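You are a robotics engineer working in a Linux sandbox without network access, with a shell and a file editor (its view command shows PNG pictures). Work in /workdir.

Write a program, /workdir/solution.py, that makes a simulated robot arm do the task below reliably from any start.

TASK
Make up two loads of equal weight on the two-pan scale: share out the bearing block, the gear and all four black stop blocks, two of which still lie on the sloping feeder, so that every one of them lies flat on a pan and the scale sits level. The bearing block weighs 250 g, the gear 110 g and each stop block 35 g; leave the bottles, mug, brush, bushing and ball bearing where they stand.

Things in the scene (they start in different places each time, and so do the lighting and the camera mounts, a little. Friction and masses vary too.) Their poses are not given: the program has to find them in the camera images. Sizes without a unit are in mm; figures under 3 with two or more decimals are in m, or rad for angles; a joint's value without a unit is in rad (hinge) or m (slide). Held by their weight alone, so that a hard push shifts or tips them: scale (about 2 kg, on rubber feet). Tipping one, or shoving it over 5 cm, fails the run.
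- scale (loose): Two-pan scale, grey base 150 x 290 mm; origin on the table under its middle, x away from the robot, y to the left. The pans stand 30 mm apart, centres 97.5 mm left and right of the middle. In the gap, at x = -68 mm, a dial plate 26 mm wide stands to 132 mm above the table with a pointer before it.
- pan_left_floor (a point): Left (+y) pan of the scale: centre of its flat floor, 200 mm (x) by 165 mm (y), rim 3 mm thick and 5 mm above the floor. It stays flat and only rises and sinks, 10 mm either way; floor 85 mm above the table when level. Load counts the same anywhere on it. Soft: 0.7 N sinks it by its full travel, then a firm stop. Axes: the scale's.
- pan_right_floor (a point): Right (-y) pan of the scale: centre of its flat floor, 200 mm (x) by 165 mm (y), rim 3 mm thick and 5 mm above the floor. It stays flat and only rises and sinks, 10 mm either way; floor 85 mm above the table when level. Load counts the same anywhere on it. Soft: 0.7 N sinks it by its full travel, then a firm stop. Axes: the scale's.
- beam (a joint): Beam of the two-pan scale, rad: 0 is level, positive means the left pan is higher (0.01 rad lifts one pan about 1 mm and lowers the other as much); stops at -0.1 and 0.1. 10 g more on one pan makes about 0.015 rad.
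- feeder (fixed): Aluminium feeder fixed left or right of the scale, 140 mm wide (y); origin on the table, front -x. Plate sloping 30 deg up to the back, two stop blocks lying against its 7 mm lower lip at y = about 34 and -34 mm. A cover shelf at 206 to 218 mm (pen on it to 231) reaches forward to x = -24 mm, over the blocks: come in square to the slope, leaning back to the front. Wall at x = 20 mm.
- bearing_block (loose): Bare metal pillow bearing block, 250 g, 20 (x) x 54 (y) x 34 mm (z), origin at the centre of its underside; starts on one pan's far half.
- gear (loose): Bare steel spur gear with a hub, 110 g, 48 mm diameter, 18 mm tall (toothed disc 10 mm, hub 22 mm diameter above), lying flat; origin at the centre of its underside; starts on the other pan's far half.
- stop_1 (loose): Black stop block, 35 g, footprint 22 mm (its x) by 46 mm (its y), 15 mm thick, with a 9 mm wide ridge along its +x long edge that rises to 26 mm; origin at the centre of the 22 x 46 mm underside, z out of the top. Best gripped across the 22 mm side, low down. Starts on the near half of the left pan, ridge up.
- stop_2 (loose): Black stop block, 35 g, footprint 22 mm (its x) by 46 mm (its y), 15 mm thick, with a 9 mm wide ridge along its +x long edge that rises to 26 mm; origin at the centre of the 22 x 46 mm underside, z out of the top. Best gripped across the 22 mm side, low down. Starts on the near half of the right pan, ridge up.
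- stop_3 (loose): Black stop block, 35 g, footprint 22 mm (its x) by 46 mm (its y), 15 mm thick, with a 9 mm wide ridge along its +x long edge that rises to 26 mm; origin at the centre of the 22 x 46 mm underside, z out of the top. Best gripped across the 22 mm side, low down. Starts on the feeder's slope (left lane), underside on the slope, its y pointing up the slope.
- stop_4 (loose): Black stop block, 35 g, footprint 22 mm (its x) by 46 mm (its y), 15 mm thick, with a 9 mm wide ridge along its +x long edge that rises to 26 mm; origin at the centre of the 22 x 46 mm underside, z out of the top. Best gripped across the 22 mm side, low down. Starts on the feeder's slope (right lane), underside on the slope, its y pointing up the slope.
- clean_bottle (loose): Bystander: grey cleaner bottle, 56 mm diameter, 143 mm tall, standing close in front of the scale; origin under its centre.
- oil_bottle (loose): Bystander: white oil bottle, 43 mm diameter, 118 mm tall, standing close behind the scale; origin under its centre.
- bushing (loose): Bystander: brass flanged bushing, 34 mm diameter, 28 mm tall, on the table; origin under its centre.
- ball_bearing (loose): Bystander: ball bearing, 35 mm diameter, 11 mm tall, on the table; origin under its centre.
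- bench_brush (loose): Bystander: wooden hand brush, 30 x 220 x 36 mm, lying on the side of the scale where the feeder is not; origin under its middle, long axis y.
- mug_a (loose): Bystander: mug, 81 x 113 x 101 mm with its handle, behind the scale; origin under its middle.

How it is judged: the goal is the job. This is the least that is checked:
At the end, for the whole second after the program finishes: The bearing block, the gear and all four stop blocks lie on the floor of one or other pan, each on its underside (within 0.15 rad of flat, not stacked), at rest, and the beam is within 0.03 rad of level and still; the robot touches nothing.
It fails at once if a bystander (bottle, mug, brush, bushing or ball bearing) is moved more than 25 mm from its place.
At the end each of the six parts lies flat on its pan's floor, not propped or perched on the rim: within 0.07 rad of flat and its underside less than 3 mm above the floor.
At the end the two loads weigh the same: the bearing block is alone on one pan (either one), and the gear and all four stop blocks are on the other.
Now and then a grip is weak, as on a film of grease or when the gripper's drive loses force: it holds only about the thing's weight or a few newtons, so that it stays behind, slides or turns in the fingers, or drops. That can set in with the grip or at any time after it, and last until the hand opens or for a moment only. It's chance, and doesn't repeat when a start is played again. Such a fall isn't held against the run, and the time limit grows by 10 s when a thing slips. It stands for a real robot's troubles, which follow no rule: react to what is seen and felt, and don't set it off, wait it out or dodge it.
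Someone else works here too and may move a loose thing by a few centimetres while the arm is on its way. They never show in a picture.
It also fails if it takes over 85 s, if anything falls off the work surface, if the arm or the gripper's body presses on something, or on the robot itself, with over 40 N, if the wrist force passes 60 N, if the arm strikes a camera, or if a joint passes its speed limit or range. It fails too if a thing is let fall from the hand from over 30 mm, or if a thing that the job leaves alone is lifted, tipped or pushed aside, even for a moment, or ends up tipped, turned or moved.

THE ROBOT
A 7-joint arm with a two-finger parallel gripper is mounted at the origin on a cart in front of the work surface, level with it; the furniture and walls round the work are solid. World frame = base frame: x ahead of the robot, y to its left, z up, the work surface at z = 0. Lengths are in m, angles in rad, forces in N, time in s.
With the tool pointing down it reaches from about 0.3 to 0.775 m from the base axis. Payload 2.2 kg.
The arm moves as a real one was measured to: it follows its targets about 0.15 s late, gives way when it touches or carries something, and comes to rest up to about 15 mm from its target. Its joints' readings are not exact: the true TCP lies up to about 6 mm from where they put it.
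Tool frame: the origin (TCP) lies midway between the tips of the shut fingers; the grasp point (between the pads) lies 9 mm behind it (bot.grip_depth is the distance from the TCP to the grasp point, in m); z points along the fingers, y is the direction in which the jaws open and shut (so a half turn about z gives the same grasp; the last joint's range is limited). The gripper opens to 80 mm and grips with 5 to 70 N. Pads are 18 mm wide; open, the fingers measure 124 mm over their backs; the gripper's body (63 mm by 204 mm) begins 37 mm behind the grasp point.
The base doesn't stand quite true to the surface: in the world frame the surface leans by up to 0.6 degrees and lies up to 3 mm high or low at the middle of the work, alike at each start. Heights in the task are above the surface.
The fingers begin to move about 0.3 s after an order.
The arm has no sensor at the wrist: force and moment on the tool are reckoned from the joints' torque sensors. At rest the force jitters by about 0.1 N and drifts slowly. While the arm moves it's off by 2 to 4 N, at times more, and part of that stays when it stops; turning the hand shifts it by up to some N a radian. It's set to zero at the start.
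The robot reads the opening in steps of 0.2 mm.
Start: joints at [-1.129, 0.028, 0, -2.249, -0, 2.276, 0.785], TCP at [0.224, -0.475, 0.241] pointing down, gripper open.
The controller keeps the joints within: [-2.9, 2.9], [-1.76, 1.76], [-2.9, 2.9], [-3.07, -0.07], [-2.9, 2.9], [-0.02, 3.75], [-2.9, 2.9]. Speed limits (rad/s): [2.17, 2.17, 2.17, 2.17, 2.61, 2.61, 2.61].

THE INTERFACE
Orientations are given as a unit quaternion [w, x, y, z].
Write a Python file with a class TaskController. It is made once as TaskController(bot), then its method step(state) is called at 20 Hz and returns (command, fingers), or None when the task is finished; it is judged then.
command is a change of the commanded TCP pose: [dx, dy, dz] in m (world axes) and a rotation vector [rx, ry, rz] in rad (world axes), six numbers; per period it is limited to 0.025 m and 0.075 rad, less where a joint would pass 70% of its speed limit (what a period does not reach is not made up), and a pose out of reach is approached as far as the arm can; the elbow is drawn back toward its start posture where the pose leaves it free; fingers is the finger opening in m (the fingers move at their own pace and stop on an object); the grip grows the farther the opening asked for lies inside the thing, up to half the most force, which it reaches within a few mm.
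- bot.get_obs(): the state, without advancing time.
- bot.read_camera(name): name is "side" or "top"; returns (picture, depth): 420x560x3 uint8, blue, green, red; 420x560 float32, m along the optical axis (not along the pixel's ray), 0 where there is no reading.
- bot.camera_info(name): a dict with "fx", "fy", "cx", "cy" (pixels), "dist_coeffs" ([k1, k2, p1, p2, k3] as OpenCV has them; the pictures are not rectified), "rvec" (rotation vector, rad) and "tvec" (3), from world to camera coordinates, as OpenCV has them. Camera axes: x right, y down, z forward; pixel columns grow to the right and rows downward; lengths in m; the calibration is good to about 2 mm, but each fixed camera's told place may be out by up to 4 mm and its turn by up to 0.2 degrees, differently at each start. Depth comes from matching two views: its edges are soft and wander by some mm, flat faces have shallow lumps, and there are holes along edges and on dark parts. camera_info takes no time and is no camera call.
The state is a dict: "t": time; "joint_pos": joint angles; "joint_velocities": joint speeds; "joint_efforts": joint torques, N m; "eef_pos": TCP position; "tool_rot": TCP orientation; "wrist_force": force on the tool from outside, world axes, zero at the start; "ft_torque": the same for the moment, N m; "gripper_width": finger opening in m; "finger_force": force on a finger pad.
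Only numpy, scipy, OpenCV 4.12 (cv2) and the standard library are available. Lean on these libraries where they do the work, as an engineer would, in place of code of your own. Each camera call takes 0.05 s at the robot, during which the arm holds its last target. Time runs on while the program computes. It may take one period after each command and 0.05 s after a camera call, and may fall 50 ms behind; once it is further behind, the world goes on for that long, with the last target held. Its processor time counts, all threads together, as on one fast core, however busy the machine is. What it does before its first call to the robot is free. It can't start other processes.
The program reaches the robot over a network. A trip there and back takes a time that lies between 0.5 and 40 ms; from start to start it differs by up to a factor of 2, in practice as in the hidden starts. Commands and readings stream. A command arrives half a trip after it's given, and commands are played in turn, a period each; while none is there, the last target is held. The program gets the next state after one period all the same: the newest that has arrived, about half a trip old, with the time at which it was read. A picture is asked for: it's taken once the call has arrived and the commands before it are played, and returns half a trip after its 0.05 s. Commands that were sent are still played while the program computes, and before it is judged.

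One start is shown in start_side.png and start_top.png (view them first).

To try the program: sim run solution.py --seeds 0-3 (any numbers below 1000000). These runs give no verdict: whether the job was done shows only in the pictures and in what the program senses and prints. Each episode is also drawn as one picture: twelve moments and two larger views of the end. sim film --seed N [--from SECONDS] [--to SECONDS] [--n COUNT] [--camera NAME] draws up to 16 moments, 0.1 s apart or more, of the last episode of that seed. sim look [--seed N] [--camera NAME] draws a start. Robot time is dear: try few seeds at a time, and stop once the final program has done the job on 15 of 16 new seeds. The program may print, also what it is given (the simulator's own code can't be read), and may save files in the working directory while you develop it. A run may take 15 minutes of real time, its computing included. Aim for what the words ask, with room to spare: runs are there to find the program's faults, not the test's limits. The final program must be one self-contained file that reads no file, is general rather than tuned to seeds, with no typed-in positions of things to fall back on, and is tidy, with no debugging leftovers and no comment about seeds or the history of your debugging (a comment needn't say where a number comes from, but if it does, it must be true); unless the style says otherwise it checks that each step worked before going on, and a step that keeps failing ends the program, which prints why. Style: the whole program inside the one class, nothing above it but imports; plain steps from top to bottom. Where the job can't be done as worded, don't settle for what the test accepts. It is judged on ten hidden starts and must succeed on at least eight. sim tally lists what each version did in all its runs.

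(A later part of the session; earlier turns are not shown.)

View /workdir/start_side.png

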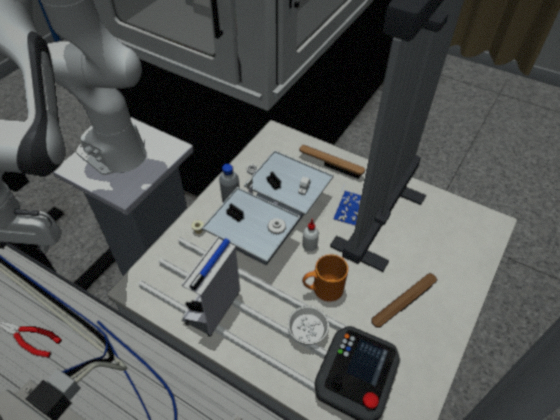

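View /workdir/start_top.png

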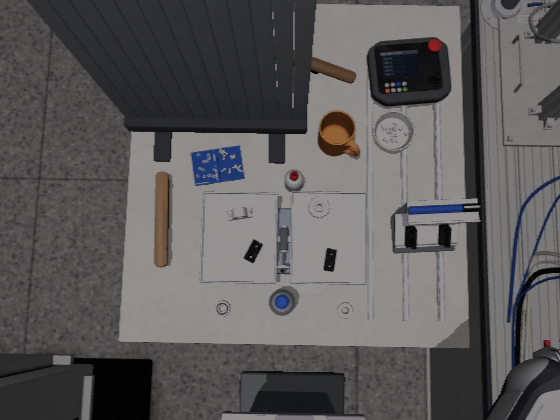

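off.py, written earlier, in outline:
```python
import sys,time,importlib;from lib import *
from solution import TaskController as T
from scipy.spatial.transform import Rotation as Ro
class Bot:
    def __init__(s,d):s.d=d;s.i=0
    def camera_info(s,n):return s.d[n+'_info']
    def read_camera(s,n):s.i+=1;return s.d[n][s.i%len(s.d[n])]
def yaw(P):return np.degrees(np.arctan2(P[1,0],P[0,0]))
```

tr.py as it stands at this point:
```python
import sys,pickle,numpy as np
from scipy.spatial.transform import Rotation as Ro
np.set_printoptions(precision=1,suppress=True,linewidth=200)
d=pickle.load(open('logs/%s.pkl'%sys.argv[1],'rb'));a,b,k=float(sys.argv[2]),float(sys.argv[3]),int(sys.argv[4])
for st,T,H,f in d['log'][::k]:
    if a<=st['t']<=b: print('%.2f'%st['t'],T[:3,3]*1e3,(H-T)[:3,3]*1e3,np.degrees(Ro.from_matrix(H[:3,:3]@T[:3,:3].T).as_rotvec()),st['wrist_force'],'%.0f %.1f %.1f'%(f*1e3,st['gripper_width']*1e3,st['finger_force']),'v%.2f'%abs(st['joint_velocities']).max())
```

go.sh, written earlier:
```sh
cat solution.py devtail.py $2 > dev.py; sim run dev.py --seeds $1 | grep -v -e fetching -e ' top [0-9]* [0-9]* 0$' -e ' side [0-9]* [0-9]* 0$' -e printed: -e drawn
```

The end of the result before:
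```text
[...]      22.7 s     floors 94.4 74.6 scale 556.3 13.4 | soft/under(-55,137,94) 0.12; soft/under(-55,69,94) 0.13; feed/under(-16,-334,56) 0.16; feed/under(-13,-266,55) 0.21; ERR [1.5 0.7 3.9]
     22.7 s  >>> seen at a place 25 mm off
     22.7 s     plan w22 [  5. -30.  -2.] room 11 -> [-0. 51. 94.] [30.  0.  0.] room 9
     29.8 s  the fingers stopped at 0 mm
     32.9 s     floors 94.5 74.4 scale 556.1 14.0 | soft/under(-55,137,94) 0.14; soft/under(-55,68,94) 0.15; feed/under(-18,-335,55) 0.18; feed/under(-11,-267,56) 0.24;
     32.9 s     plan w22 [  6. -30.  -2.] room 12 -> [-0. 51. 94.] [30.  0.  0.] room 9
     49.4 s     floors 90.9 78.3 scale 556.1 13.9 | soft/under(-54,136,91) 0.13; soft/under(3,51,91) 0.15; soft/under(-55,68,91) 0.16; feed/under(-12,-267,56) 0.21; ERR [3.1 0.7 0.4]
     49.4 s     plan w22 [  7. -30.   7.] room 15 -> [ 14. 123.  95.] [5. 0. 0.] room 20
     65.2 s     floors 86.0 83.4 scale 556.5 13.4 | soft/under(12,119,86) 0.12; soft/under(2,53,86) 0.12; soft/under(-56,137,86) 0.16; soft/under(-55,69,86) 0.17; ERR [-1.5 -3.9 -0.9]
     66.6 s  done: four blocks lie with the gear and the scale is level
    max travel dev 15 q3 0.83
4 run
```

```bash
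cd /workdir; cat > v8.py <<'E'
from off import *
d=pickle.load(open('logs/%s.pkl'%sys.argv[1],'rb'));c=None;cols=[]
for st,sh in d['looks']:
    dd=dict(d,top=[x for n,x in sh if n=='top'],side=[x for n,x in sh if n=='side'])
    if c is None:c=T(Bot(dd));c.level_table()
    c.bot.d=dd;s=c.look();v=s.views
    g=int(sys.argv[2]);p=c.from_frame(s.scale,np.array([0,g*.0975,.09]));col=[]
    for k,im in(('top',dd['top'][0][0]),('top',cv2.applyColorMap(np.clip(np.nan_to_num(s.rise)/.035*255+30,0,255).astype(np.uint8),cv2.COLORMAP_TURBO)),('side',dd['side'][0][0])):
        cam=c.cameras[k];u=cam.rays/np.linalg.norm(cam.rays,axis=2,keepdims=True);y,x=np.unravel_index((u@(p-cam.origin)).argmax(),u.shape[:2])
        col.append(cv2.resize(im[y-45:y+45,x-45:x+45],None,fx=3.5,fy=3.5,interpolation=2))
    cols.append(np.vstack(col))
cv2.imwrite('pics/a.png',np.hstack(cols[-6:]))
E
python3 v8.py 087415 1; python3 tr.py 087415 18 31.5 4
```

View /workdir/pics/a.png

```text
18.18 [ 521.2 -333.8   76.7] [-7.5 -1.4 13.4] [ 0.1 -0.   0.1] [0.5 1.4 0.7] 47 47.0 0.0 v0.20
18.38 [ 525.  -332.8   70. ] [-5.  -1.5  9.1] [ 0.  -0.   0.1] [-0.6  0.9  0.9] 47 47.0 0.0 v0.16
18.58 [ 526.5 -332.4   67.4] [-1.6 -1.4  4.1] [-0.1 -0.1  0.2] [-0.9  1.2  2. ] 47 47.0 0.0 v0.10
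18.78 [ 528.4 -331.9   63.9] [-1.1 -2.1  4.7] [-0.1 -0.2 -0. ] [-0.2  0.8  1.3] 47 47.0 0.0 v0.06
18.98 [ 530.3 -331.3   60.5] [-1.9 -2.   5.6] [ 0.1 -0.3 -0.2] [0.3 1.2 0.9] 47 47.0 0.0 v0.07
19.18 [ 532.3 -330.8   57. ] [-2.1 -1.3  5.4] [ 0.1 -0.4 -0.4] [ 0.2 -0.4  1.1] 47 47.0 0.0 v0.07
19.38 [ 534.2 -330.3   53.6] [-2.2 -1.3  5.2] [ 0.  -0.4 -0.2] [-0.3  0.7 -0.2] 47 47.0 0.0 v0.07
19.58 [ 531.6 -330.9   58. ] [ 0.2 -0.6 -0.2] [-0.  -0.4  0. ] [-8.2  4.3  5.5] 47 47.0 4.9 v0.06
19.78 [ 530.9 -331.2   59.5] [ 0.6  0.  -1.6] [ 0.  -0.4  0.3] [-0.6 -0.7 -0.1] 47 47.0 0.6 v0.10
19.98 [ 530.9 -331.2   59.5] [ 0.4  0.4 -1.6] [ 0.2 -0.3  0.4] [0.5 1.3 1.2] 47 47.0 1.0 v0.07
20.18 [ 530.9 -331.2   59.5] [ 0.5  0.4 -1.7] [ 0.  -0.1  0.2] [0.4 0.7 1.9] 47 47.0 1.4 v0.07
20.38 [ 530.9 -331.2   59.5] [ 0.6  0.4 -1.7] [0.  0.1 0.1] [1.1 1.3 1.2] 47 47.0 1.0 v0.07
20.58 [ 530.9 -331.2   59.5] [-0.4  0.4 -2.2] [ 0.1  0.2 -0. ] [0.9 1.9 0.4] 47 47.0 0.6 v0.06
20.78 [ 530.9 -331.2   59.5] [-1.2  0.3 -2.5] [ 0.1  0.2 -0.1] [ 0.7  1.4 -1.2] 47 47.0 0.2 v0.06
20.98 [ 530.9 -331.2   59.5] [-1.4  0.4 -2.5] [ 0.2  0.2 -0.1] [ 1.1  1.6 -2. ] 47 47.0 0.0 v0.06
21.18 [ 530.9 -331.2   59.5] [-0.7  0.3 -1.5] [ 0.1  0.2 -0. ] [ 0.   1.  -2.1] 0 47.0 0.0 v0.06
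21.38 [ 530.9 -331.2   59.5] [-0.5  0.2 -0.7] [ 0.1  0.1 -0. ] [ 0.2  0.6 -1.9] 0 46.2 0.0 v0.06
21.58 [ 530.9 -331.2   59.5] [-0.4  0.2 -0.6] [ 0.1  0.1 -0. ] [ 0.3  0.6 -2.2] 0 28.9 0.0 v0.06
21.78 [ 530.9 -331.2   59.5] [-0.4  0.1 -0.5] [ 0.   0.1 -0. ] [ 0.3  0.7 -1.1] 0 22.0 34.4 v0.05
21.98 [ 528.8 -331.8   63.3] [ 1.8  0.7 -4.2] [0.  0.1 0. ] [ 0.3  0.7 -2.1] 0 22.0 34.3 v0.05
22.18 [ 520.9 -333.9   77.4] [ 11.1   2.5 -16.2] [-0.  -0.1  0.1] [ 0.2  0.3 -1.8] 0 22.0 34.3 v0.11
22.38 [ 509.8 -337.    97. ] [ 20.9   4.9 -28.9] [-0.  -0.5  0. ] [ 0.6 -0.3 -0.9] 0 22.0 34.3 v0.19
22.58 [ 498.6 -340.1  117.1] [ 22.1   2.1 -29.2] [-0.  -0.7 -0.1] [-0.6  0.8 -0.6] 0 22.0 34.3 v0.37
22.78 [ 490.1 -342.4  132.2] [ 17.8   1.9 -22.1] [ 0.1 -0.7  0. ] [-1.3 -0.3 -0.4] 0 22.0 34.3 v0.35
22.98 [ 487.2 -343.2  137.4] [  9.3   2.2 -10.7] [ 0.2 -0.5  0. ] [-0.5  0.4 -1.1] 0 22.0 34.3 v0.23
23.18 [ 483.2 -337.6  138.8] [ 5.9 -3.4 -5.3] [ 0.4 -0.6 -0.3] [-1.  -1.3 -0.9] 0 22.0 34.3 v0.06
23.38 [ 473.6 -322.   142.3] [ 13.1 -14.3  -9.9] [ 1.  -1.1 -0.6] [-0.6 -1.2 -1.8] 0 22.0 34.3 v0.11
23.58 [ 462.5 -297.6  146.6] [ 17.3 -29.7 -10.2] [ 1.2 -1.8 -1.1] [-1.  -0.2  1.1] 0 22.0 34.3 v0.28
23.78 [ 453.8 -266.   150.4] [ 15.1 -39.6  -7.2] [ 1.6 -2.2 -1.7] [-1.2  1.7 -1. ] 0 22.0 34.3 v0.40
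23.98 [ 449.4 -228.7  153.2] [ 10.8 -43.6  -4.6] [ 2.  -2.5 -1.9] [-1.1 -0.7  0.2] 0 22.0 34.3 v0.41
24.18 [ 449.1 -187.   154.9] [  5.1 -46.9  -2.6] [ 2.  -2.5 -1.9] [-0.1  0.8  0.6] 0 22.0 34.3 v0.48
24.38 [ 451.4 -142.4  156. ] [  0.3 -49.5  -1.2] [ 1.9 -2.5 -2. ] [-0.3  0.4 -0.1] 0 22.0 34.3 v0.72
24.58 [454.6 -96.3 156.9] [ -2.4 -49.7  -0.3] [ 1.6 -2.3 -2.1] [-0.7  1.   0.1] 0 22.0 34.3 v0.95
24.78 [458.  -50.3 157.7] [ -3.7 -47.7   0.6] [ 1.1 -2.3 -2.1] [0.4 0.4 2.2] 0 22.0 34.3 v1.02
24.98 [462.   -5.7 158.2] [ -8.1 -41.2  -2. ] [ 1.2 -2.2 -1.8] [ 0.3  0.1 -0.9] 0 21.9 34.3 v0.82
25.18 [468.2  36.1 158. ] [-11.9 -36.3  -0.8] [ 1.2 -2.5 -1.5] [-0.4 -0.1  0.6] 0 21.9 34.3 v0.80
25.38 [477.8  73.4 156.6] [-15.9 -34.3   7.5] [ 0.9 -2.6 -1.4] [0.2 1.3 0.7] 0 21.9 34.3 v0.69
25.58 [491.  105.  153.9] [-21.8 -29.   10.9] [ 0.6 -2.5 -1.1] [ 0.9  0.9 -0.9] 0 21.9 34.3 v0.58
25.78 [505.5 129.4 150.5] [-22.6 -22.5  10.7] [ 0.8 -2.  -1. ] [-0.4  0.7 -0.3] 0 21.9 34.3 v0.48
25.98 [517.4 145.  147.5] [-17.1 -15.6   7.2] [ 1.  -1.1 -0.8] [-0.5  1.8  0.7] 0 21.9 34.3 v0.48
26.18 [522.1 150.6 146.3] [-7.1 -5.   1.2] [ 0.9 -0.  -0.3] [ 1.4  0.1 -0.3] 0 21.9 34.3 v0.34
26.38 [522.1 150.6 146.3] [ 1.5  1.4 -3. ] [ 0.7  0.7 -0. ] [ 1.1  1.9 -1.7] 0 21.9 34.3 v0.16
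26.58 [522.1 150.6 141.1] [5.3 2.1 3.5] [0.4 0.3 0. ] [ 1.5  2.1 -0.6] 0 21.9 34.3 v0.14
26.78 [522.1 150.6 128.7] [ 3.4  1.9 12.4] [-0.1  0.6  0.2] [ 0.5  1.4 -0.2] 0 21.9 34.3 v0.17
26.98 [522.1 150.6 113.9] [-0.4  0.2 15. ] [-0.4  1.1  0.2] [-0.2  0.9 -0.2] 0 21.9 34.3 v0.20
27.18 [522.1 150.6 101.5] [-0.7 -0.7 11.9] [-0.3  1.   0. ] [ 0.3  2.4 -0.1] 0 21.9 34.3 v0.20
27.38 [522.1 150.6  96.3] [-0.  -0.2  3.4] [-0.2  0.7 -0.1] [0.3 1.7 0.9] 0 21.9 34.3 v0.15
27.58 [522.1 150.6  96.3] [ 0.9  0.3 -2.4] [-0.2  0.4 -0. ] [ 0.5  1.1 -1. ] 0 21.9 34.3 v0.06
27.78 [522.1 150.6  96.3] [ 3.3  1.1 -1.9] [-0.1 -0.3  0.1] [ 0.5  0.9 -0.8] 0 21.9 34.3 v0.07
27.98 [522.1 150.6  96.3] [ 4.   0.8 -1.8] [-0.3 -0.5  0.1] [ 0.7  0.7 -1.4] 0 21.9 34.3 v0.07
28.18 [522.1 150.6  96.3] [ 4.2  0.7 -1.1] [-0.3 -0.5 -0.1] [ 0.6 -0.5 -0.8] 0 21.9 34.3 v0.06
28.38 [522.1 150.6  96.3] [ 3.   0.7 -0.6] [-0.2 -0.4 -0.4] [ 0.1 -0.4 -1.1] 0 21.9 34.3 v0.08
28.58 [522.1 150.6  96.3] [ 1.3  0.2 -0.1] [-0.  -0.3 -0.3] [ 0.1  0.7 -1.1] 34 21.9 34.3 v0.07
28.78 [522.1 150.6  96.3] [ 0.4 -0.   0.2] [ 0.  -0.2 -0.2] [-0.4  0.4 -1. ] 34 21.9 34.3 v0.05
28.98 [522.1 150.6  96.3] [0.2 0.  0.1] [ 0.  -0.2 -0.1] [-0.3  0.3 -1. ] 34 32.7 0.0 v0.05
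29.18 [522.1 150.6  96.8] [ 0.2  0.  -0.5] [ 0.  -0.1 -0.1] [-0.  -0.2 -1.1] 34 34.0 0.0 v0.05
29.38 [522.1 150.6 107.1] [ -0.2  -0.1 -10.9] [ 0.  -0.1 -0.1] [ 0.2  0.2 -1. ] 34 34.0 0.0 v0.05
29.58 [522.1 150.6 124.3] [ -4.7  -2.1 -26.2] [-0.3  0.8 -0.1] [ 0.7  1.1 -0.1] 34 34.0 0.0 v0.14
29.78 [522.1 150.6 140.1] [ -3.8  -2.  -23.6] [-0.4  0.6 -0.1] [ 2.2 -0.3 -1.3] 34 34.0 0.0 v0.24
29.98 [522.1 150.6 146.3] [ -3.5  -1.7 -10.2] [-0.4  0.4 -0. ] [ 0.3  2.3 -0.8] 34 34.0 0.0 v0.17
30.18 [517.  137.3 148.8] [ 2.3 11.6 -3. ] [-0.4  0.   0.9] [ 0.5  2.6 -0.8] 34 34.0 0.0 v0.04
30.38 [503.2 101.6 155.5] [16.7 36.7 -9.9] [-0.3  0.2  2.6] [ 0.   1.5 -0. ] 34 34.0 0.0 v0.20
30.58 [482.9  49.1 165.4] [ 31.3  56.2 -12.8] [-0.4  0.3  4.1] [2.1 2.7 1.1] 34 34.0 0.0 v0.38
30.78 [458.5 -14.3 177.3] [ 35.7  65.9 -14.3] [-0.4  0.5  5.1] [ 1.   1.7 -1.2] 34 34.0 0.0 v0.50
30.98 [432.1 -82.6 190.1] [ 35.5  70.3 -14.1] [-0.2  0.2  5.5] [1.3 1.9 0.3] 34 34.0 0.0 v0.51
31.18 [ 406.1 -150.   202.7] [ 26.1  67.5 -16.1] [0.3 0.4 5.2] [2.9 0.9 0.3] 34 34.0 0.0 v0.49
31.38 [ 382.6 -210.7  214.1] [ 16.9  59.9 -13.6] [0.3 0.5 4.7] [ 0.4  2.3 -0.7] 34 34.0 0.0 v0.49
```

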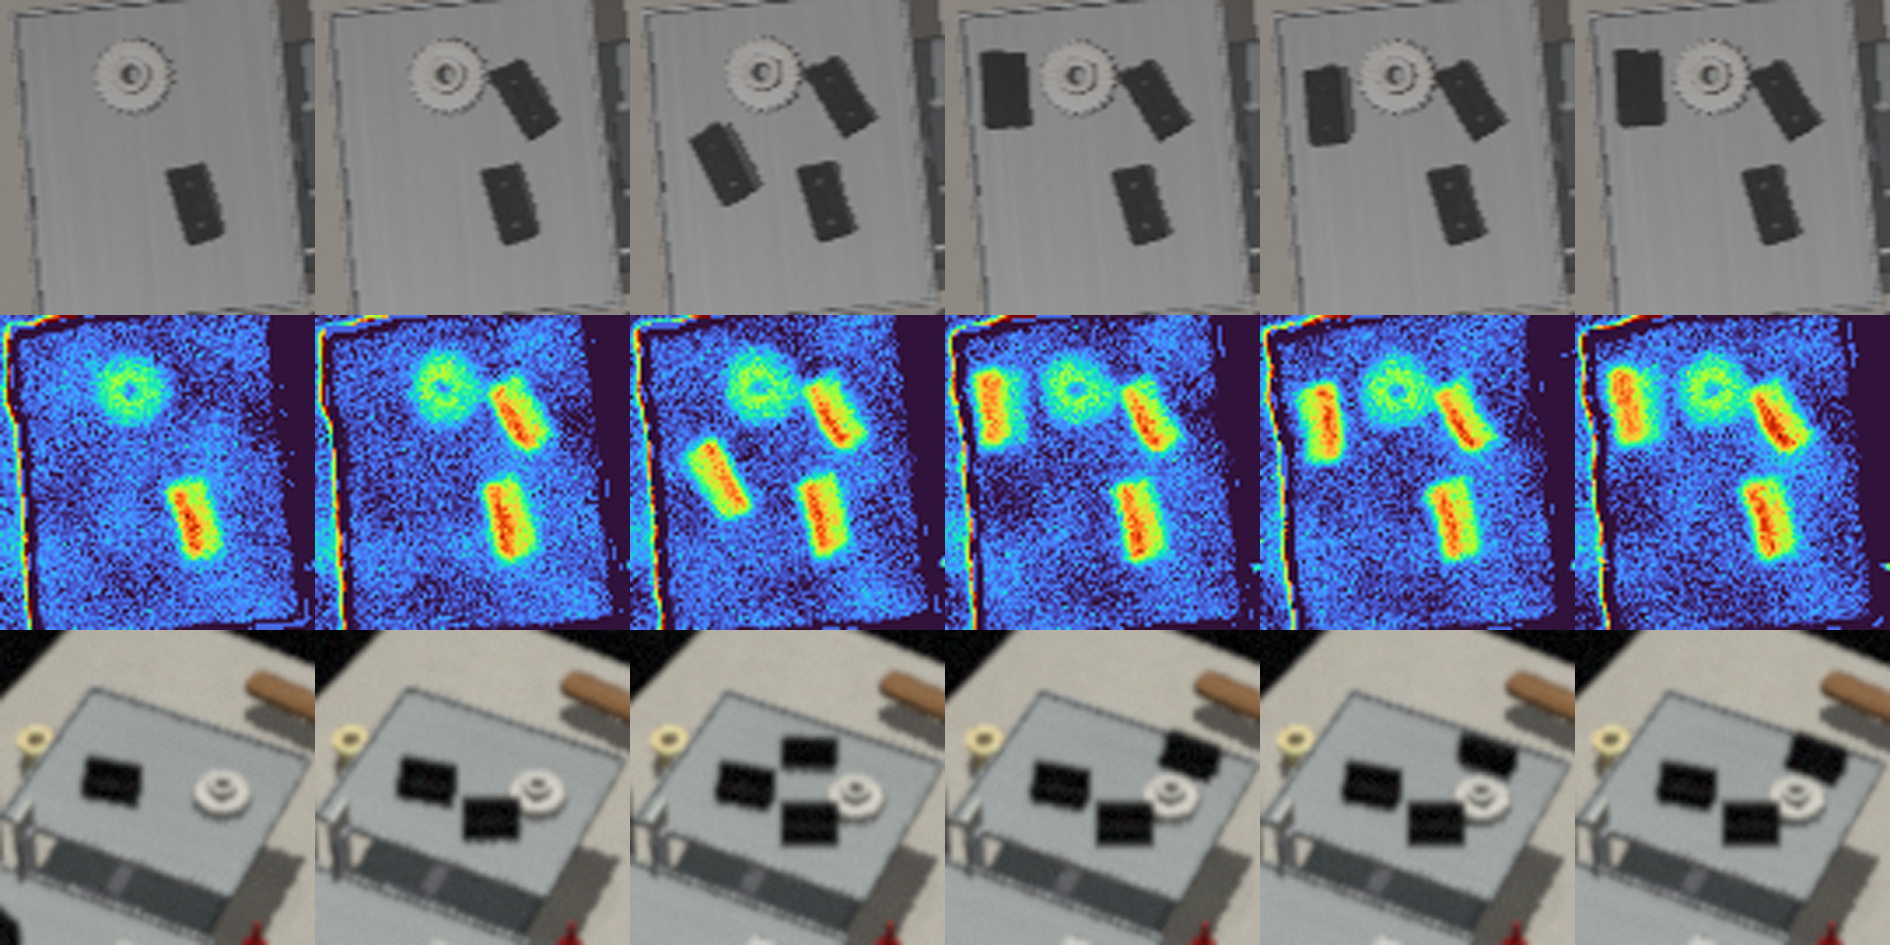

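```bash
cd /workdir && cat -n solution.py | sed -n 1,470p
```

```bash
cd /workdir && cat -n solution.py | sed -n 470,1000p
```

```bash
cd /workdir && cat regress.py; cat v7.py; cat v8.py; cat devtail.py; cat go.sh; cat ed.py; ls logs | wc -l; cp logs/087415.pkl logs/keep087415.pkl
```

```text
     1	import itertools
     2	from collections import deque
     3	from types import SimpleNamespace
     4	
     5	import cv2
     6	import numpy as np
     7	from scipy import ndimage
     8	from scipy.cluster.vq import kmeans2
     9	from scipy.spatial.transform import Rotation
    10	
    11	
    12	class TaskController:
    13	    """Balances the scale by bringing every stop block to the gear's pan (110 + 4 x 35 = 250 g).
    14	
    15	    The job is a loop: look, choose a block that is not yet in place, plan, pick, place.
    16	    A block that slips or is dropped is simply found again by the next look.
    17	    Poses are 4 x 4 matrices. Lengths are in m, with z measured from the table's plane.
    18	    """
    19	
    20	    PERIOD = 0.05
    21	    LAG = 4                     # periods by which the arm follows its target, give or take
    22	    SPEED = 0.25                # mean speeds of free moves, m/s and rad/s
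    23	    CARRY_SPEED = 0.16
    24	    TURN_SPEED = 0.7
    25	    JOINT_SPEED = 1.0           # moves slow down where a joint would have to turn faster
    26	    TOUCH_SPEED = 0.02
    27	    TOUCH_FORCE = 4.5
    28	    BUMP_FORCE = 9.0
    29	    CRASH_FORCE = 20.0
    30	    FIRM_GRIP = 15.0
    31	    TIP_HEIGHT = 0.004          # fingertips above the surface when gripping
    32	    PAN_DIP = 0.004             # how far a block is pressed into the soft pan before release
    33	    RELEASE_PLAY = 0.012        # by how much the jaws open to let go
    34	    STAND_OFF = 0.06            # length of the straight approach along the fingers
    35	    LOOK_X, LOOK_Z = 0.35, 0.23  # a hand held here does not hide the work from the top camera
    36	    MAX_ATTEMPTS = 9
    37	
    38	    # The arm: each link's modified Denavit-Hartenberg (a, d, twist), and by how much friction
    39	    # keeps each joint short of its target, rad.
    40	    LINKS = ((0, 0.333, 0), (0, 0, -np.pi / 2), (0, 0.316, np.pi / 2), (0.0825, 0, np.pi / 2),
    41	             (-0.0825, 0.384, -np.pi / 2), (0, 0, np.pi / 2), (0.088, 0, np.pi / 2))
    42	    DEAD_BAND = np.array([0.002, 0.004, 0.002, 0.008, 0.008, 0.022, 0.015])
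    43	    POSTURE_PULL = 0.028 * np.array([0, 1, 1, 1, 1, 1, 0])     # the controller's pull to the start posture, per period
    44	
    45	    # Shapes, as boxes given by their lowest and highest corners.
    46	    BLOCK = np.array([[[-11, -23, 0], [11, 23, 15]], [[2, -23, 0], [11, 23, 26]]]) / 1000
    47	    BLOCK_MIDDLE = np.array([0.0, 0.0, 0.012])
    48	    DIAL = np.array([[-77, -13, 85], [-65, 13, 132]]) / 1000
    49	    FEEDER = np.array([[[-24, -70, 206], [28, 70, 218]], [[-8, -70, 218], [12, 70, 231]],
    50	                       [[20, -70, 60], [28, 70, 206]]]) / 1000
    51	    HAND = np.array([[[-22, -104, -80], [22, 104, -46]], [[-32, -104, -120], [32, 104, -80]],
    52	                     [[-46, -104, -330], [46, 104, -120]]]) / 1000
    53	    PAN_Y = 0.0975
    54	    PAN_HALF = np.array([0.100, 0.0825])
    55	    PAN_STOP = 0.075            # height of a pan's floor at its lower stop
    56	    SLOPE = np.radians(30)
    57	
    58	    # The ways a block can rest, as rotation vectors from lying on its underside,
    59	    # with the number of pick-and-place moves that bring it back onto its underside.
    60	    RESTS = {"underside": ((0, 0, 0), 0),
    61	             "ridge side": ((0, np.pi / 2, 0), 1),
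    62	             "low side": ((0, -np.pi / 2, 0), 1),
    63	             "front end": ((np.pi / 2, 0, 0), 1),
    64	             "back end": ((-np.pi / 2, 0, 0), 1),
    65	             "top": ((0, np.radians(-140), 0), 2)}
    66	
    67	    def __init__(self, bot):
    68	        self.bot = bot
    69	        self.random = np.random.default_rng(0)
    70	        self.cameras = {name: self.camera_model(name) for name in ("top", "side")}
    71	        self.table = np.zeros(3)        # z = table . (x, y, 1) in the world frame
    72	        self.offset = np.zeros(3)       # a place as the arm reads it, less the same place as the camera sees it
    73	        self.heading = np.zeros(7)      # the way each joint was last sent, -1 to 1
    74	        self.height_is_felt = False
    75	        self.wanted_room = 0.013        # round the hand; grows after each bump
    76	        self.last_view = None
    77	        self.last_alarm = np.full(3, np.inf)    # where a block was last thought to have been moved from
    78	        self.fingers = 0.08
    79	        self.state = None
    80	        self.program = self.run()
    81	
    82	    def step(self, state):
    83	        self.state = state
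    84	        try:
    85	            return next(self.program, None)
    86	        except RuntimeError as reason:
    87	            print(f"Stopped: {reason}")
    88	            return None
    89	
    90	    def say(self, text):
    91	        print(f"{self.state['t']:5.1f} s  {text}")
    92	
    93	    # ------------------------------------------------------------------ the job
    94	
    95	    def run(self):
    96	        # 1. Survey from the start pose. The gear is the lighter part, so its pan stands higher.
    97	        self.level_table()
    98	        self.start_joints = self.state["joint_pos"]
    99	        self.target = self.hand_pose()
   100	        self.trail = deque([self.target] * 2 * self.LAG, maxlen=2 * self.LAG)
   101	        scene = self.look()
   102	        if abs(scene.floor[1] - scene.floor[-1]) < 0.010:
   103	            raise RuntimeError("cannot tell the gear's pan: the scale is not tilted")
   104	        self.goal = max(scene.floor, key=scene.floor.get)
   105	
   106	        for attempt in range(self.MAX_ATTEMPTS + 1):
   107	            # 2. Choose a block that does not yet lie flat on the gear's pan.
   108	            block = self.next_block(scene)
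   109	            if block is None:
   110	                break
   111	            if attempt == self.MAX_ATTEMPTS:
   112	                raise RuntimeError(f"a block is still not in place after {attempt} attempts")
   113	
   114	            # 3. Plan a grip and a free spot, then pick the block up and set it down.
   115	            plan = self.plan_transfer(scene, block)
   116	            self.say(f"fetching the block lying on its {block.rest} on the {block.place}")
   117	            picked = yield from self.pick(scene, block, plan)
   118	            placed = picked and (yield from self.place(scene, block, plan))
   119	
   120	            # 4. Stand back and see what has come of it.
   121	            scene = yield from self.stand_back_and_look(scene, block)
   122	            if placed:
   123	                self.learn_from_placing(scene, plan)
   124	
   125	        # 5. Check that the beam comes to rest level.
   126	        yield from self.confirm_level(scene)
   127	        self.say("done: four blocks lie with the gear and the scale is level")
   128	
   129	    def next_block(self, scene):
   130	        """Blocks on the pans come first; the feeder's inner block last, when the gear's pan is lowest."""
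   131	        waiting = [b for b in scene.blocks if not self.is_in_place(scene, b)]
   132	        if not waiting and len(scene.blocks) < 4:
   133	            raise RuntimeError(f"only {len(scene.blocks)} of the four stop blocks can be seen")
   134	        return min(waiting, default=None,
   135	                   key=lambda b: (b.place == "feeder", -abs(b.pose[1, 3] - scene.scale[1, 3])))
   136	
   137	    def is_in_place(self, scene, block):
   138	        corners = self.to_frame(scene.scale, self.from_frame(block.pose, self.corners(self.BLOCK[:1])))
   139	        overhang = np.abs(corners[:, :2] - [0, self.goal * self.PAN_Y]) - self.PAN_HALF
   140	        return (block.rest == "underside" and overhang.max() < -0.002
   141	                and abs(block.pose[2, 3] - scene.floor[self.goal]) < 0.003)
   142	
   143	    def pick(self, scene, block, plan):
   144	        """Returns whether the block is in the hand, clear of where it lay."""
   145	        self.fingers = plan.opening
   146	        hover = self.backed_off(plan.grasp, plan.stand_off)
   147	        if block.place == "feeder" and abs(self.target[1, 3] - hover[1, 3]) > 0.08:
   148	            # Cross the table upright: leaning back on the way would straighten the wrist.
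   149	            yield from self.travel(scene, self.look_pose(hover[1, 3]), scene.blocks)
   150	        yield from self.travel(scene, hover, scene.blocks)
   151	        yield from self.settle(0.004, 0.008)
   152	        if self.has_moved(scene, block):
   153	            self.say("the block has been moved")
   154	            return False
   155	
   156	        if block.place == "soft pan" and self.height_is_felt:
   157	            arrived = yield from self.lower_to(plan.grasp)
   158	            yield from self.settle(0.0025, 0.002)
   159	        else:
   160	            arrived = yield from self.feel_for_surface(block, plan)
   161	        gripped = arrived and (yield from self.grip(plan.width))
   162	        if gripped:
   163	            self.allow_for_stray(plan)
   164	        else:
   165	            self.fingers = max(plan.opening - 0.008, self.state["gripper_width"])
   166	            yield from self.wait(0.6)
   167	        yield from self.move(hover, speed=0.08)
   168	        if gripped and not self.is_holding():
   169	            self.say("the block slipped out of the fingers as it was lifted")
   170	            return False
   171	        return gripped
   172	
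   173	    def lower_to(self, pose, carrying=False):
   174	        """A guarded move. After a bump, later plans ask for more room."""
   175	        arrived = yield from self.move(pose, speed=0.05, guard=self.BUMP_FORCE, carrying=carrying)
   176	        if not arrived and (not carrying or self.is_holding()):
   177	            self.say("bumped into something on the way down")
   178	            self.wanted_room += 0.005
   179	        return arrived
   180	
   181	    def feel_for_surface(self, block, plan):
   182	        """Comes in along the fingers until their tips touch, then lifts them to gripping height."""
   183	        if not (yield from self.lower_to(self.backed_off(plan.grasp, 0.010))):
   184	            return False
   185	        give = block.foot[2] - self.PAN_STOP if block.place == "soft pan" else 0.0
   186	        touched = yield from self.creep(0.010 + plan.to_surface + give + 0.016)
   187	        depth = self.to_frame(plan.grasp, self.hand_pose()[:3, 3])[2] - plan.to_surface - give
   188	        if not touched or depth < -0.011:
   189	            self.say("the fingertips did not meet the surface where it was seen")
   190	            self.wanted_room += 0.005
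   191	            return False
   192	
   193	        # A pan shows the arm's offset in height; once that is known, the slope shows it fore and aft.
   194	        if block.place in ("firm pan", "soft pan"):
   195	            correction = np.array([0, 0, depth * plan.grasp[2, 2]])
   196	            self.height_is_felt = True
   197	        elif block.place == "feeder" and self.height_is_felt:
   198	            correction = np.array([0.7 * depth / np.sin(self.SLOPE), 0, 0])
   199	        else:
   200	            correction = np.zeros(3)
   201	        self.adjust_offset(correction)
   202	        remaining = depth - (correction @ block.normal) / (plan.grasp[:3, 2] @ block.normal)
   203	        yield from self.move(self.backed_off(plan.grasp, -remaining), speed=0.05)
   204	        yield from self.settle(0.003, 0.0015)
   205	        return True
   206	
   207	    def grip(self, width):
   208	        """Shuts the fingers and checks that they hold the block firmly; grips anew if they do not."""
   209	        for _ in range(3):
   210	            self.fingers = 0.0
   211	            yield from self.wait(0.45)
   212	            for _ in range(16):
   213	                before = self.state["gripper_width"]
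   214	                yield from self.wait(0.1)
   215	                if abs(self.state["gripper_width"] - before) < 0.0005:
   216	                    break
   217	            yield from self.wait(0.1)
   218	            if abs(self.state["gripper_width"] - width) > 0.006:
   219	                self.say(f"the fingers stopped at {self.state['gripper_width'] * 1000:.0f} mm")
   220	                return False
   221	            if self.state["finger_force"] > self.FIRM_GRIP:
   222	                return True
   223	            self.say("the grip is weak")
   224	            self.fingers = width + 0.010
   225	            yield from self.wait(0.7)
   226	        return False
   227	
   228	    def allow_for_stray(self, plan):
   229	        """Shifts the release by as much as the hand has strayed along the block when it gripped."""
   230	        stray = self.to_frame(plan.grasp, self.hand_pose()[:3, 3])[0]
   231	        plan.release = plan.release @ self.pose([stray, 0, 0])
   232	        plan.block_in_hand = self.pose([-stray, 0, 0]) @ plan.block_in_hand
   233	
   234	    def is_holding(self):
   235	        return self.state["gripper_width"] > 0.005
   236	
   237	    def place(self, scene, block, plan):
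   238	        """Returns whether the block was still in the hand when it was set down."""
   239	        hover = self.backed_off(plan.release, 0.05)
   240	        others = [b for b in scene.blocks if b is not block]
   241	        yield from self.travel(scene, hover, others, load=plan.block_in_hand)
   242	        yield from self.settle(0.004, 0.008)
   243	        if not self.is_holding():
   244	            self.say("the block slipped out of the fingers on the way")
   245	            return False
   246	        yield from self.lower_to(plan.release, carrying=True)
   247	        yield from self.settle(0.0025, 0.002)
   248	        held = self.is_holding()
   249	        if held:
   250	            self.fingers = plan.width + self.RELEASE_PLAY
   251	            yield from self.wait(0.7)
   252	        else:
   253	            self.say("the block slipped out of the fingers over the pan")
   254	        yield from self.move(hover, speed=0.06)
   255	        return held
   256	
   257	    def learn_from_placing(self, scene, plan):
   258	        """The jaws centre a block, so where it is seen to lie shows the arm's offset in their direction."""
   259	        expected = self.from_frame(plan.release @ plan.block_in_hand, self.BLOCK_MIDDLE)
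   260	        jaws = plan.release[:3, 1] * [1, 1, 0]
   261	        for block in scene.blocks:
   262	            miss = self.from_frame(block.pose, self.BLOCK_MIDDLE) - expected
   263	            if plan.stays_flat and block.rest == "underside" and np.linalg.norm(miss[:2]) < 0.017:
   264	                self.adjust_offset(-0.7 * jaws * (jaws @ miss))
   265	
   266	    def look_pose(self, y):
   267	        return self.pose([self.LOOK_X, y, self.LOOK_Z], (np.pi, 0, 0))
   268	
   269	    def stand_back_and_look(self, scene, fetched):
   270	        """Looks with the hand drawn back, by the feeder if it has more; from the other side too if a block is missing."""
   271	        feeder_next = any(b.place == "feeder" and b is not fetched for b in scene.blocks)
   272	        first = scene.feeder[1, 3] if feeder_next else self.target[1, 3]
   273	        for y in (first, 0.3 if first < 0 else -0.3):
   274	            yield from self.travel(scene, self.look_pose(y), scene.blocks)
   275	            yield from self.wait(0.25)
   276	            scene = self.look()
   277	            if len(scene.blocks) == 4:
   278	                break
   279	        return scene
   280	
   281	    def confirm_level(self, scene):
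   282	        angles = []
   283	        for _ in range(12):
   284	            angles.append((scene.floor[1] - scene.floor[-1]) / (2 * self.PAN_Y))
   285	            if len(angles) >= 3 and np.abs(angles[-3:]).max() < 0.03 and np.ptp(angles[-3:]) < 0.005:
   286	                return
   287	            yield from self.wait(0.3)
   288	            scene = self.find_scale(self.top_view())
   289	        raise RuntimeError(f"the beam does not come to rest level: {angles[-1]:.3f} rad")
   290	
   291	    # ------------------------------------------------------------------ moving
   292	
   293	    def hand_pose(self):
   294	        x, y, z = self.state["eef_pos"]
   295	        turn = Rotation.from_quat(self.state["tool_rot"], scalar_first=True)
   296	        return self.pose([x, y, z - self.table @ (x, y, 1)] - self.offset, turn.as_rotvec())
   297	
   298	    def adjust_offset(self, change):
   299	        """Takes up a measured difference between the arm's readings and the camera's, without moving."""
   300	        self.offset += change
   301	        self.target = self.pose(np.negative(change)) @ self.target
   302	        self.trail.extend([self.target] * self.trail.maxlen)
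   303	
   304	    def command(self, target, gain=0.06, free_axis=None):
   305	        """One period: step to the target, and work off how far the arm has strayed from the recent ones."""
   306	        hand = self.hand_pose()
   307	        errors = [self.difference(hand, earlier) for earlier in list(self.trail)[:-2]]
   308	        error = min(errors, key=lambda e: np.linalg.norm(e * [1, 1, 1, 0.1, 0.1, 0.1]))
   309	        if np.linalg.norm(self.state["wrist_force"]) > self.BUMP_FORCE:      # never push to get there
   310	            error[:] = 0
   311	        if free_axis is not None:
   312	            error[:3] -= free_axis * (free_axis @ error[:3])
   313	        advance = self.difference(self.target, target)
   314	        advance[2] += self.table[:2] @ advance[:2]
   315	
   316	        # A joint that reverses is also sent across its dead band. The elbow's return turns joints too.
   317	        jacobian = self.jacobian()
   318	        elbow = self.POSTURE_PULL * (self.start_joints - self.state["joint_pos"])
   319	        turns = elbow + np.linalg.pinv(jacobian) @ (advance + 0.2 * gain * error - jacobian @ elbow)
   320	        heading = np.clip(self.heading + turns / (0.2 * self.DEAD_BAND), -1, 1)
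   321	        change = advance + gain * error + jacobian @ (self.DEAD_BAND * (heading - self.heading))
   322	        self.heading = heading
   323	        self.target = target
   324	        self.trail.append(target)
   325	        return change, self.fingers
   326	
   327	    def jacobian(self):
   328	        frame, columns = np.eye(4), []
   329	        for (a, d, twist), angle in zip(self.LINKS, self.state["joint_pos"]):
   330	            frame = frame @ self.pose([a, 0, 0], (twist, 0, 0)) @ self.pose([0, 0, d], (0, 0, angle))
   331	            columns.append([*np.cross(frame[:3, 2], self.state["eef_pos"] - frame[:3, 3]), *frame[:3, 2]])
   332	        return np.transpose(columns)
   333	
   334	    def wait(self, seconds):
   335	        for _ in range(round(seconds / self.PERIOD)):
   336	            yield self.command(self.target)
   337	
   338	    def settle(self, across, along):
   339	        """Holds the target until the hand is this close to it, across and along the fingers."""
   340	        for count in range(30):
   341	            hand = self.hand_pose()
   342	            error = self.to_frame(self.target, hand[:3, 3])
   343	            askew = np.linalg.norm(self.difference(hand, self.target)[3:])
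   344	            if count >= self.LAG and np.linalg.norm(error[:2]) < across and abs(error[2]) < along and askew < 0.025:
   345	                return
   346	            yield self.command(self.target, gain=0.12)
   347	
   348	    def move(self, goal, speed, bow=(0, 0, 0), guard=np.inf, carrying=False):
   349	        """Moves smoothly to the goal. Returns False if a force over the guard, or a lost block, stopped it."""
   350	        start, force = self.target, self.state["wrist_force"]
   351	        way = self.difference(start, goal)
   352	        length = np.hypot(np.linalg.norm(way[:3]), 2.5 * np.linalg.norm(bow))
   353	        seconds = max(length / speed, np.linalg.norm(way[3:]) / self.TURN_SPEED, 2.5 * np.sqrt(length), 0.1)
   354	
   355	        def pose_at(time):
   356	            share = min(time / seconds, 1)
   357	            return self.path(start, goal, bow, np.array([share ** 2 * (3 - 2 * share)]))[0]
   358	
   359	        time = 0.0
   360	        while time < seconds:
   361	            turns = np.linalg.pinv(self.jacobian()) @ self.difference(self.target, pose_at(time + self.PERIOD))
   362	            time += self.PERIOD / np.clip(np.abs(turns).max() / (self.JOINT_SPEED * self.PERIOD), 1, 4)
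   363	            yield self.command(pose_at(time))
   364	            if carrying and not self.is_holding():
   365	                return False
   366	            if np.linalg.norm(self.state["wrist_force"] - force) > guard:
   367	                yield self.command(self.backed_off(self.hand_pose(), 0.002), gain=0.0)
   368	                self.trail.extend([self.target] * self.trail.maxlen)
   369	                return False
   370	        return True
   371	
   372	    def creep(self, distance):
   373	        """Advances slowly along the fingers. Returns whether they met something."""
   374	        axis = self.target[:3, 2]
   375	        pushes = []
   376	        for _ in range(int(distance / self.TOUCH_SPEED / self.PERIOD) + self.LAG):
   377	            pushes.append(-self.state["wrist_force"] @ axis)
   378	            if pushes[-1] - np.median(pushes[:6]) > self.TOUCH_FORCE:
   379	                return True
   380	            yield self.command(self.backed_off(self.target, -self.TOUCH_SPEED * self.PERIOD), free_axis=axis)
   381	        return False
   382	
   383	    def travel(self, scene, goal, blocks, load=None):
   384	        bow = self.plan_route(scene, goal, blocks, load)
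   385	        speed = self.SPEED if load is None else self.CARRY_SPEED
   386	        arrived = yield from self.move(goal, speed, bow, guard=self.CRASH_FORCE, carrying=load is not None)
   387	        if not arrived and (load is None or self.is_holding()):
   388	            raise RuntimeError("the arm ran into something on its way")
   389	
   390	    def path(self, start, goal, bow, shares):
   391	        """Poses between start and goal, bowed away from the straight line."""
   392	        way = self.difference(start, goal)
   393	        poses = np.tile(np.eye(4), (len(shares), 1, 1))
   394	        poses[:, :3, :3] = Rotation.from_rotvec(np.outer(shares, way[3:])).as_matrix() @ start[:3, :3]
   395	        poses[:, :3, 3] = start[:3, 3] + np.outer(shares, way[:3]) + np.outer(1 - (2 * shares - 1) ** 4, bow)
   396	        return poses
   397	
   398	    # ------------------------------------------------------------------ planning
   399	
   400	    def plan_route(self, scene, goal, blocks, load):
   401	        """The smallest bow, up and toward the robot, that keeps the hand and its load clear."""
   402	        points = self.obstacles(scene, blocks).solid
   403	        points = points[points[:, 2] > min(self.target[2, 3], goal[2, 3]) - 0.06]
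   404	        shape = np.vstack([self.HAND, self.finger_boxes(max(self.fingers, 0.03))])
   405	
   406	        def crowding(bow):
   407	            poses = self.path(self.target, goal, bow, np.linspace(0.08, 0.92, 12))
   408	            room = min(self.clearance(p, shape, points) for p in poses)
   409	            if load is not None:
   410	                room = min(room, *(self.clearance(p @ load, self.BLOCK, points) for p in poses))
   411	            return 30 * max(0.018 - room, 0), bow
   412	
   413	        bows = [np.array([-back, 0, up]) for back in (0, 0.025, 0.05) for up in (0, 0.015, 0.03, 0.05, 0.08, 0.12)]
   414	        return self.cheapest([(np.linalg.norm(bow), bow) for bow in bows], crowding)[1]
   415	
   416	    def plan_transfer(self, scene, block):
   417	        """Chooses the grip on the block and the pose in which to let go of it."""
   418	        around = self.obstacles(scene, [b for b in scene.blocks if b is not block])
   419	        rests = [name for name, (_, moves) in self.RESTS.items() if moves <= self.RESTS[block.rest][1]]
   420	        best = None
   421	        for rest in sorted(rests, key=lambda name: self.RESTS[name][1]):
   422	            detour = 6.0 * self.RESTS[rest][1]
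   423	            if best is not None and best[0] < detour:
   424	                break
   425	            cost, plan = self.plan_grip(scene, block, rest, around)
   426	            if plan is not None and plan.room > 0.001:
   427	                cost += detour + self.plan_release(scene, block, plan, rest, around)
   428	                if cost < (np.inf if best is None else best[0]):
   429	                    best = (cost, plan)
   430	        if best is None:
   431	            raise RuntimeError(f"the hand has no room to move the block on the {block.place}")
   432	        return best[1]
   433	
   434	    def plan_grip(self, scene, block, rest, around):
   435	        """Searches grips across the block's width, length or height, leaning as little as the room allows."""
   436	        middle = self.from_frame(block.pose, self.BLOCK_MIDDLE)
   437	        solid = self.near(around.solid, middle, 0.25)
   438	        raised = np.vstack([self.near(around.raised, middle, 0.09), self.block_points(block)])
   439	        rigid = solid.copy()
   440	        if block.place == "feeder":     # the gear's pan and its load would give way to the hand
   441	            on_scale = self.to_frame(scene.scale, solid)
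   442	            on_pan = (np.abs(on_scale[:, :2] - [0, self.goal * self.PAN_Y]) < self.PAN_HALF + 0.006).all(axis=1)
   443	            rigid[on_pan, 2] -= scene.floor[self.goal] - self.PAN_STOP
   444	        up_after = Rotation.from_rotvec(self.RESTS[rest][0]).as_matrix()[2]
   445	        options = []
   446	        for axis, width in enumerate((0.022, 0.046, 0.026)):
   447	            jaws = block.pose[:3, axis]
   448	            if abs(jaws @ block.normal) > 0.5 or abs(up_after[axis]) > 0.5:
   449	                continue
   450	            along = np.cross(jaws, block.normal)
   451	            along /= np.linalg.norm(along)
   452	            square = np.column_stack([-along, np.cross(block.normal, along), -block.normal])
   453	            if square[:, 1] @ [0.17, -1, 0] < 0:       # of the two half turns, the one well inside the last joint's range
   454	                square = square * [-1, -1, 1]
   455	            reach = np.ptp(self.corners(self.BLOCK) @ block.pose[:3, :3].T @ along) / 2
   456	            shifts = np.array([0, -0.5, 0.5, -1, 1]) * max(reach - 0.013, 0.008)
   457	            leans = np.radians([0, -8, 8, -16, 16, -24, 24, -35, 35, -45, 45])
   458	            rolls = np.radians([0, -5, 5, -10, 10] if axis == 0 else [0, -4, 4])
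   459	            for lean, roll in itertools.product(leans, rolls):
   460	                turn = square @ Rotation.from_euler("XY", [roll, lean]).as_matrix()
   461	                unrolled = square @ Rotation.from_euler("Y", lean).as_matrix()
   462	                lean_after = np.arccos(np.clip(-up_after @ block.pose[:3, :3].T @ unrolled[:, 2], -1, 1))
   463	                needed = block.place == "feeder" and np.radians(20) < np.arcsin(turn[0, 2]) < self.SLOPE + 0.02
   464	                if lean_after > np.radians(62) or not (needed or self.is_comfortable(turn, middle)):
   465	                    continue
   466	                cost = 1.0 * axis + 2 * lean ** 2 + 2 * lean_after ** 2 + 9 * abs(roll)
   467	                for shift, play in itertools.product(shifts, (0.032, 0.025, 0.018)):
   468	                    options.append((cost + 40 * abs(shift) + 20 * (0.032 - play),
   469	                                    (turn, unrolled, middle + shift * along, axis, width, width + play)))
   470
```

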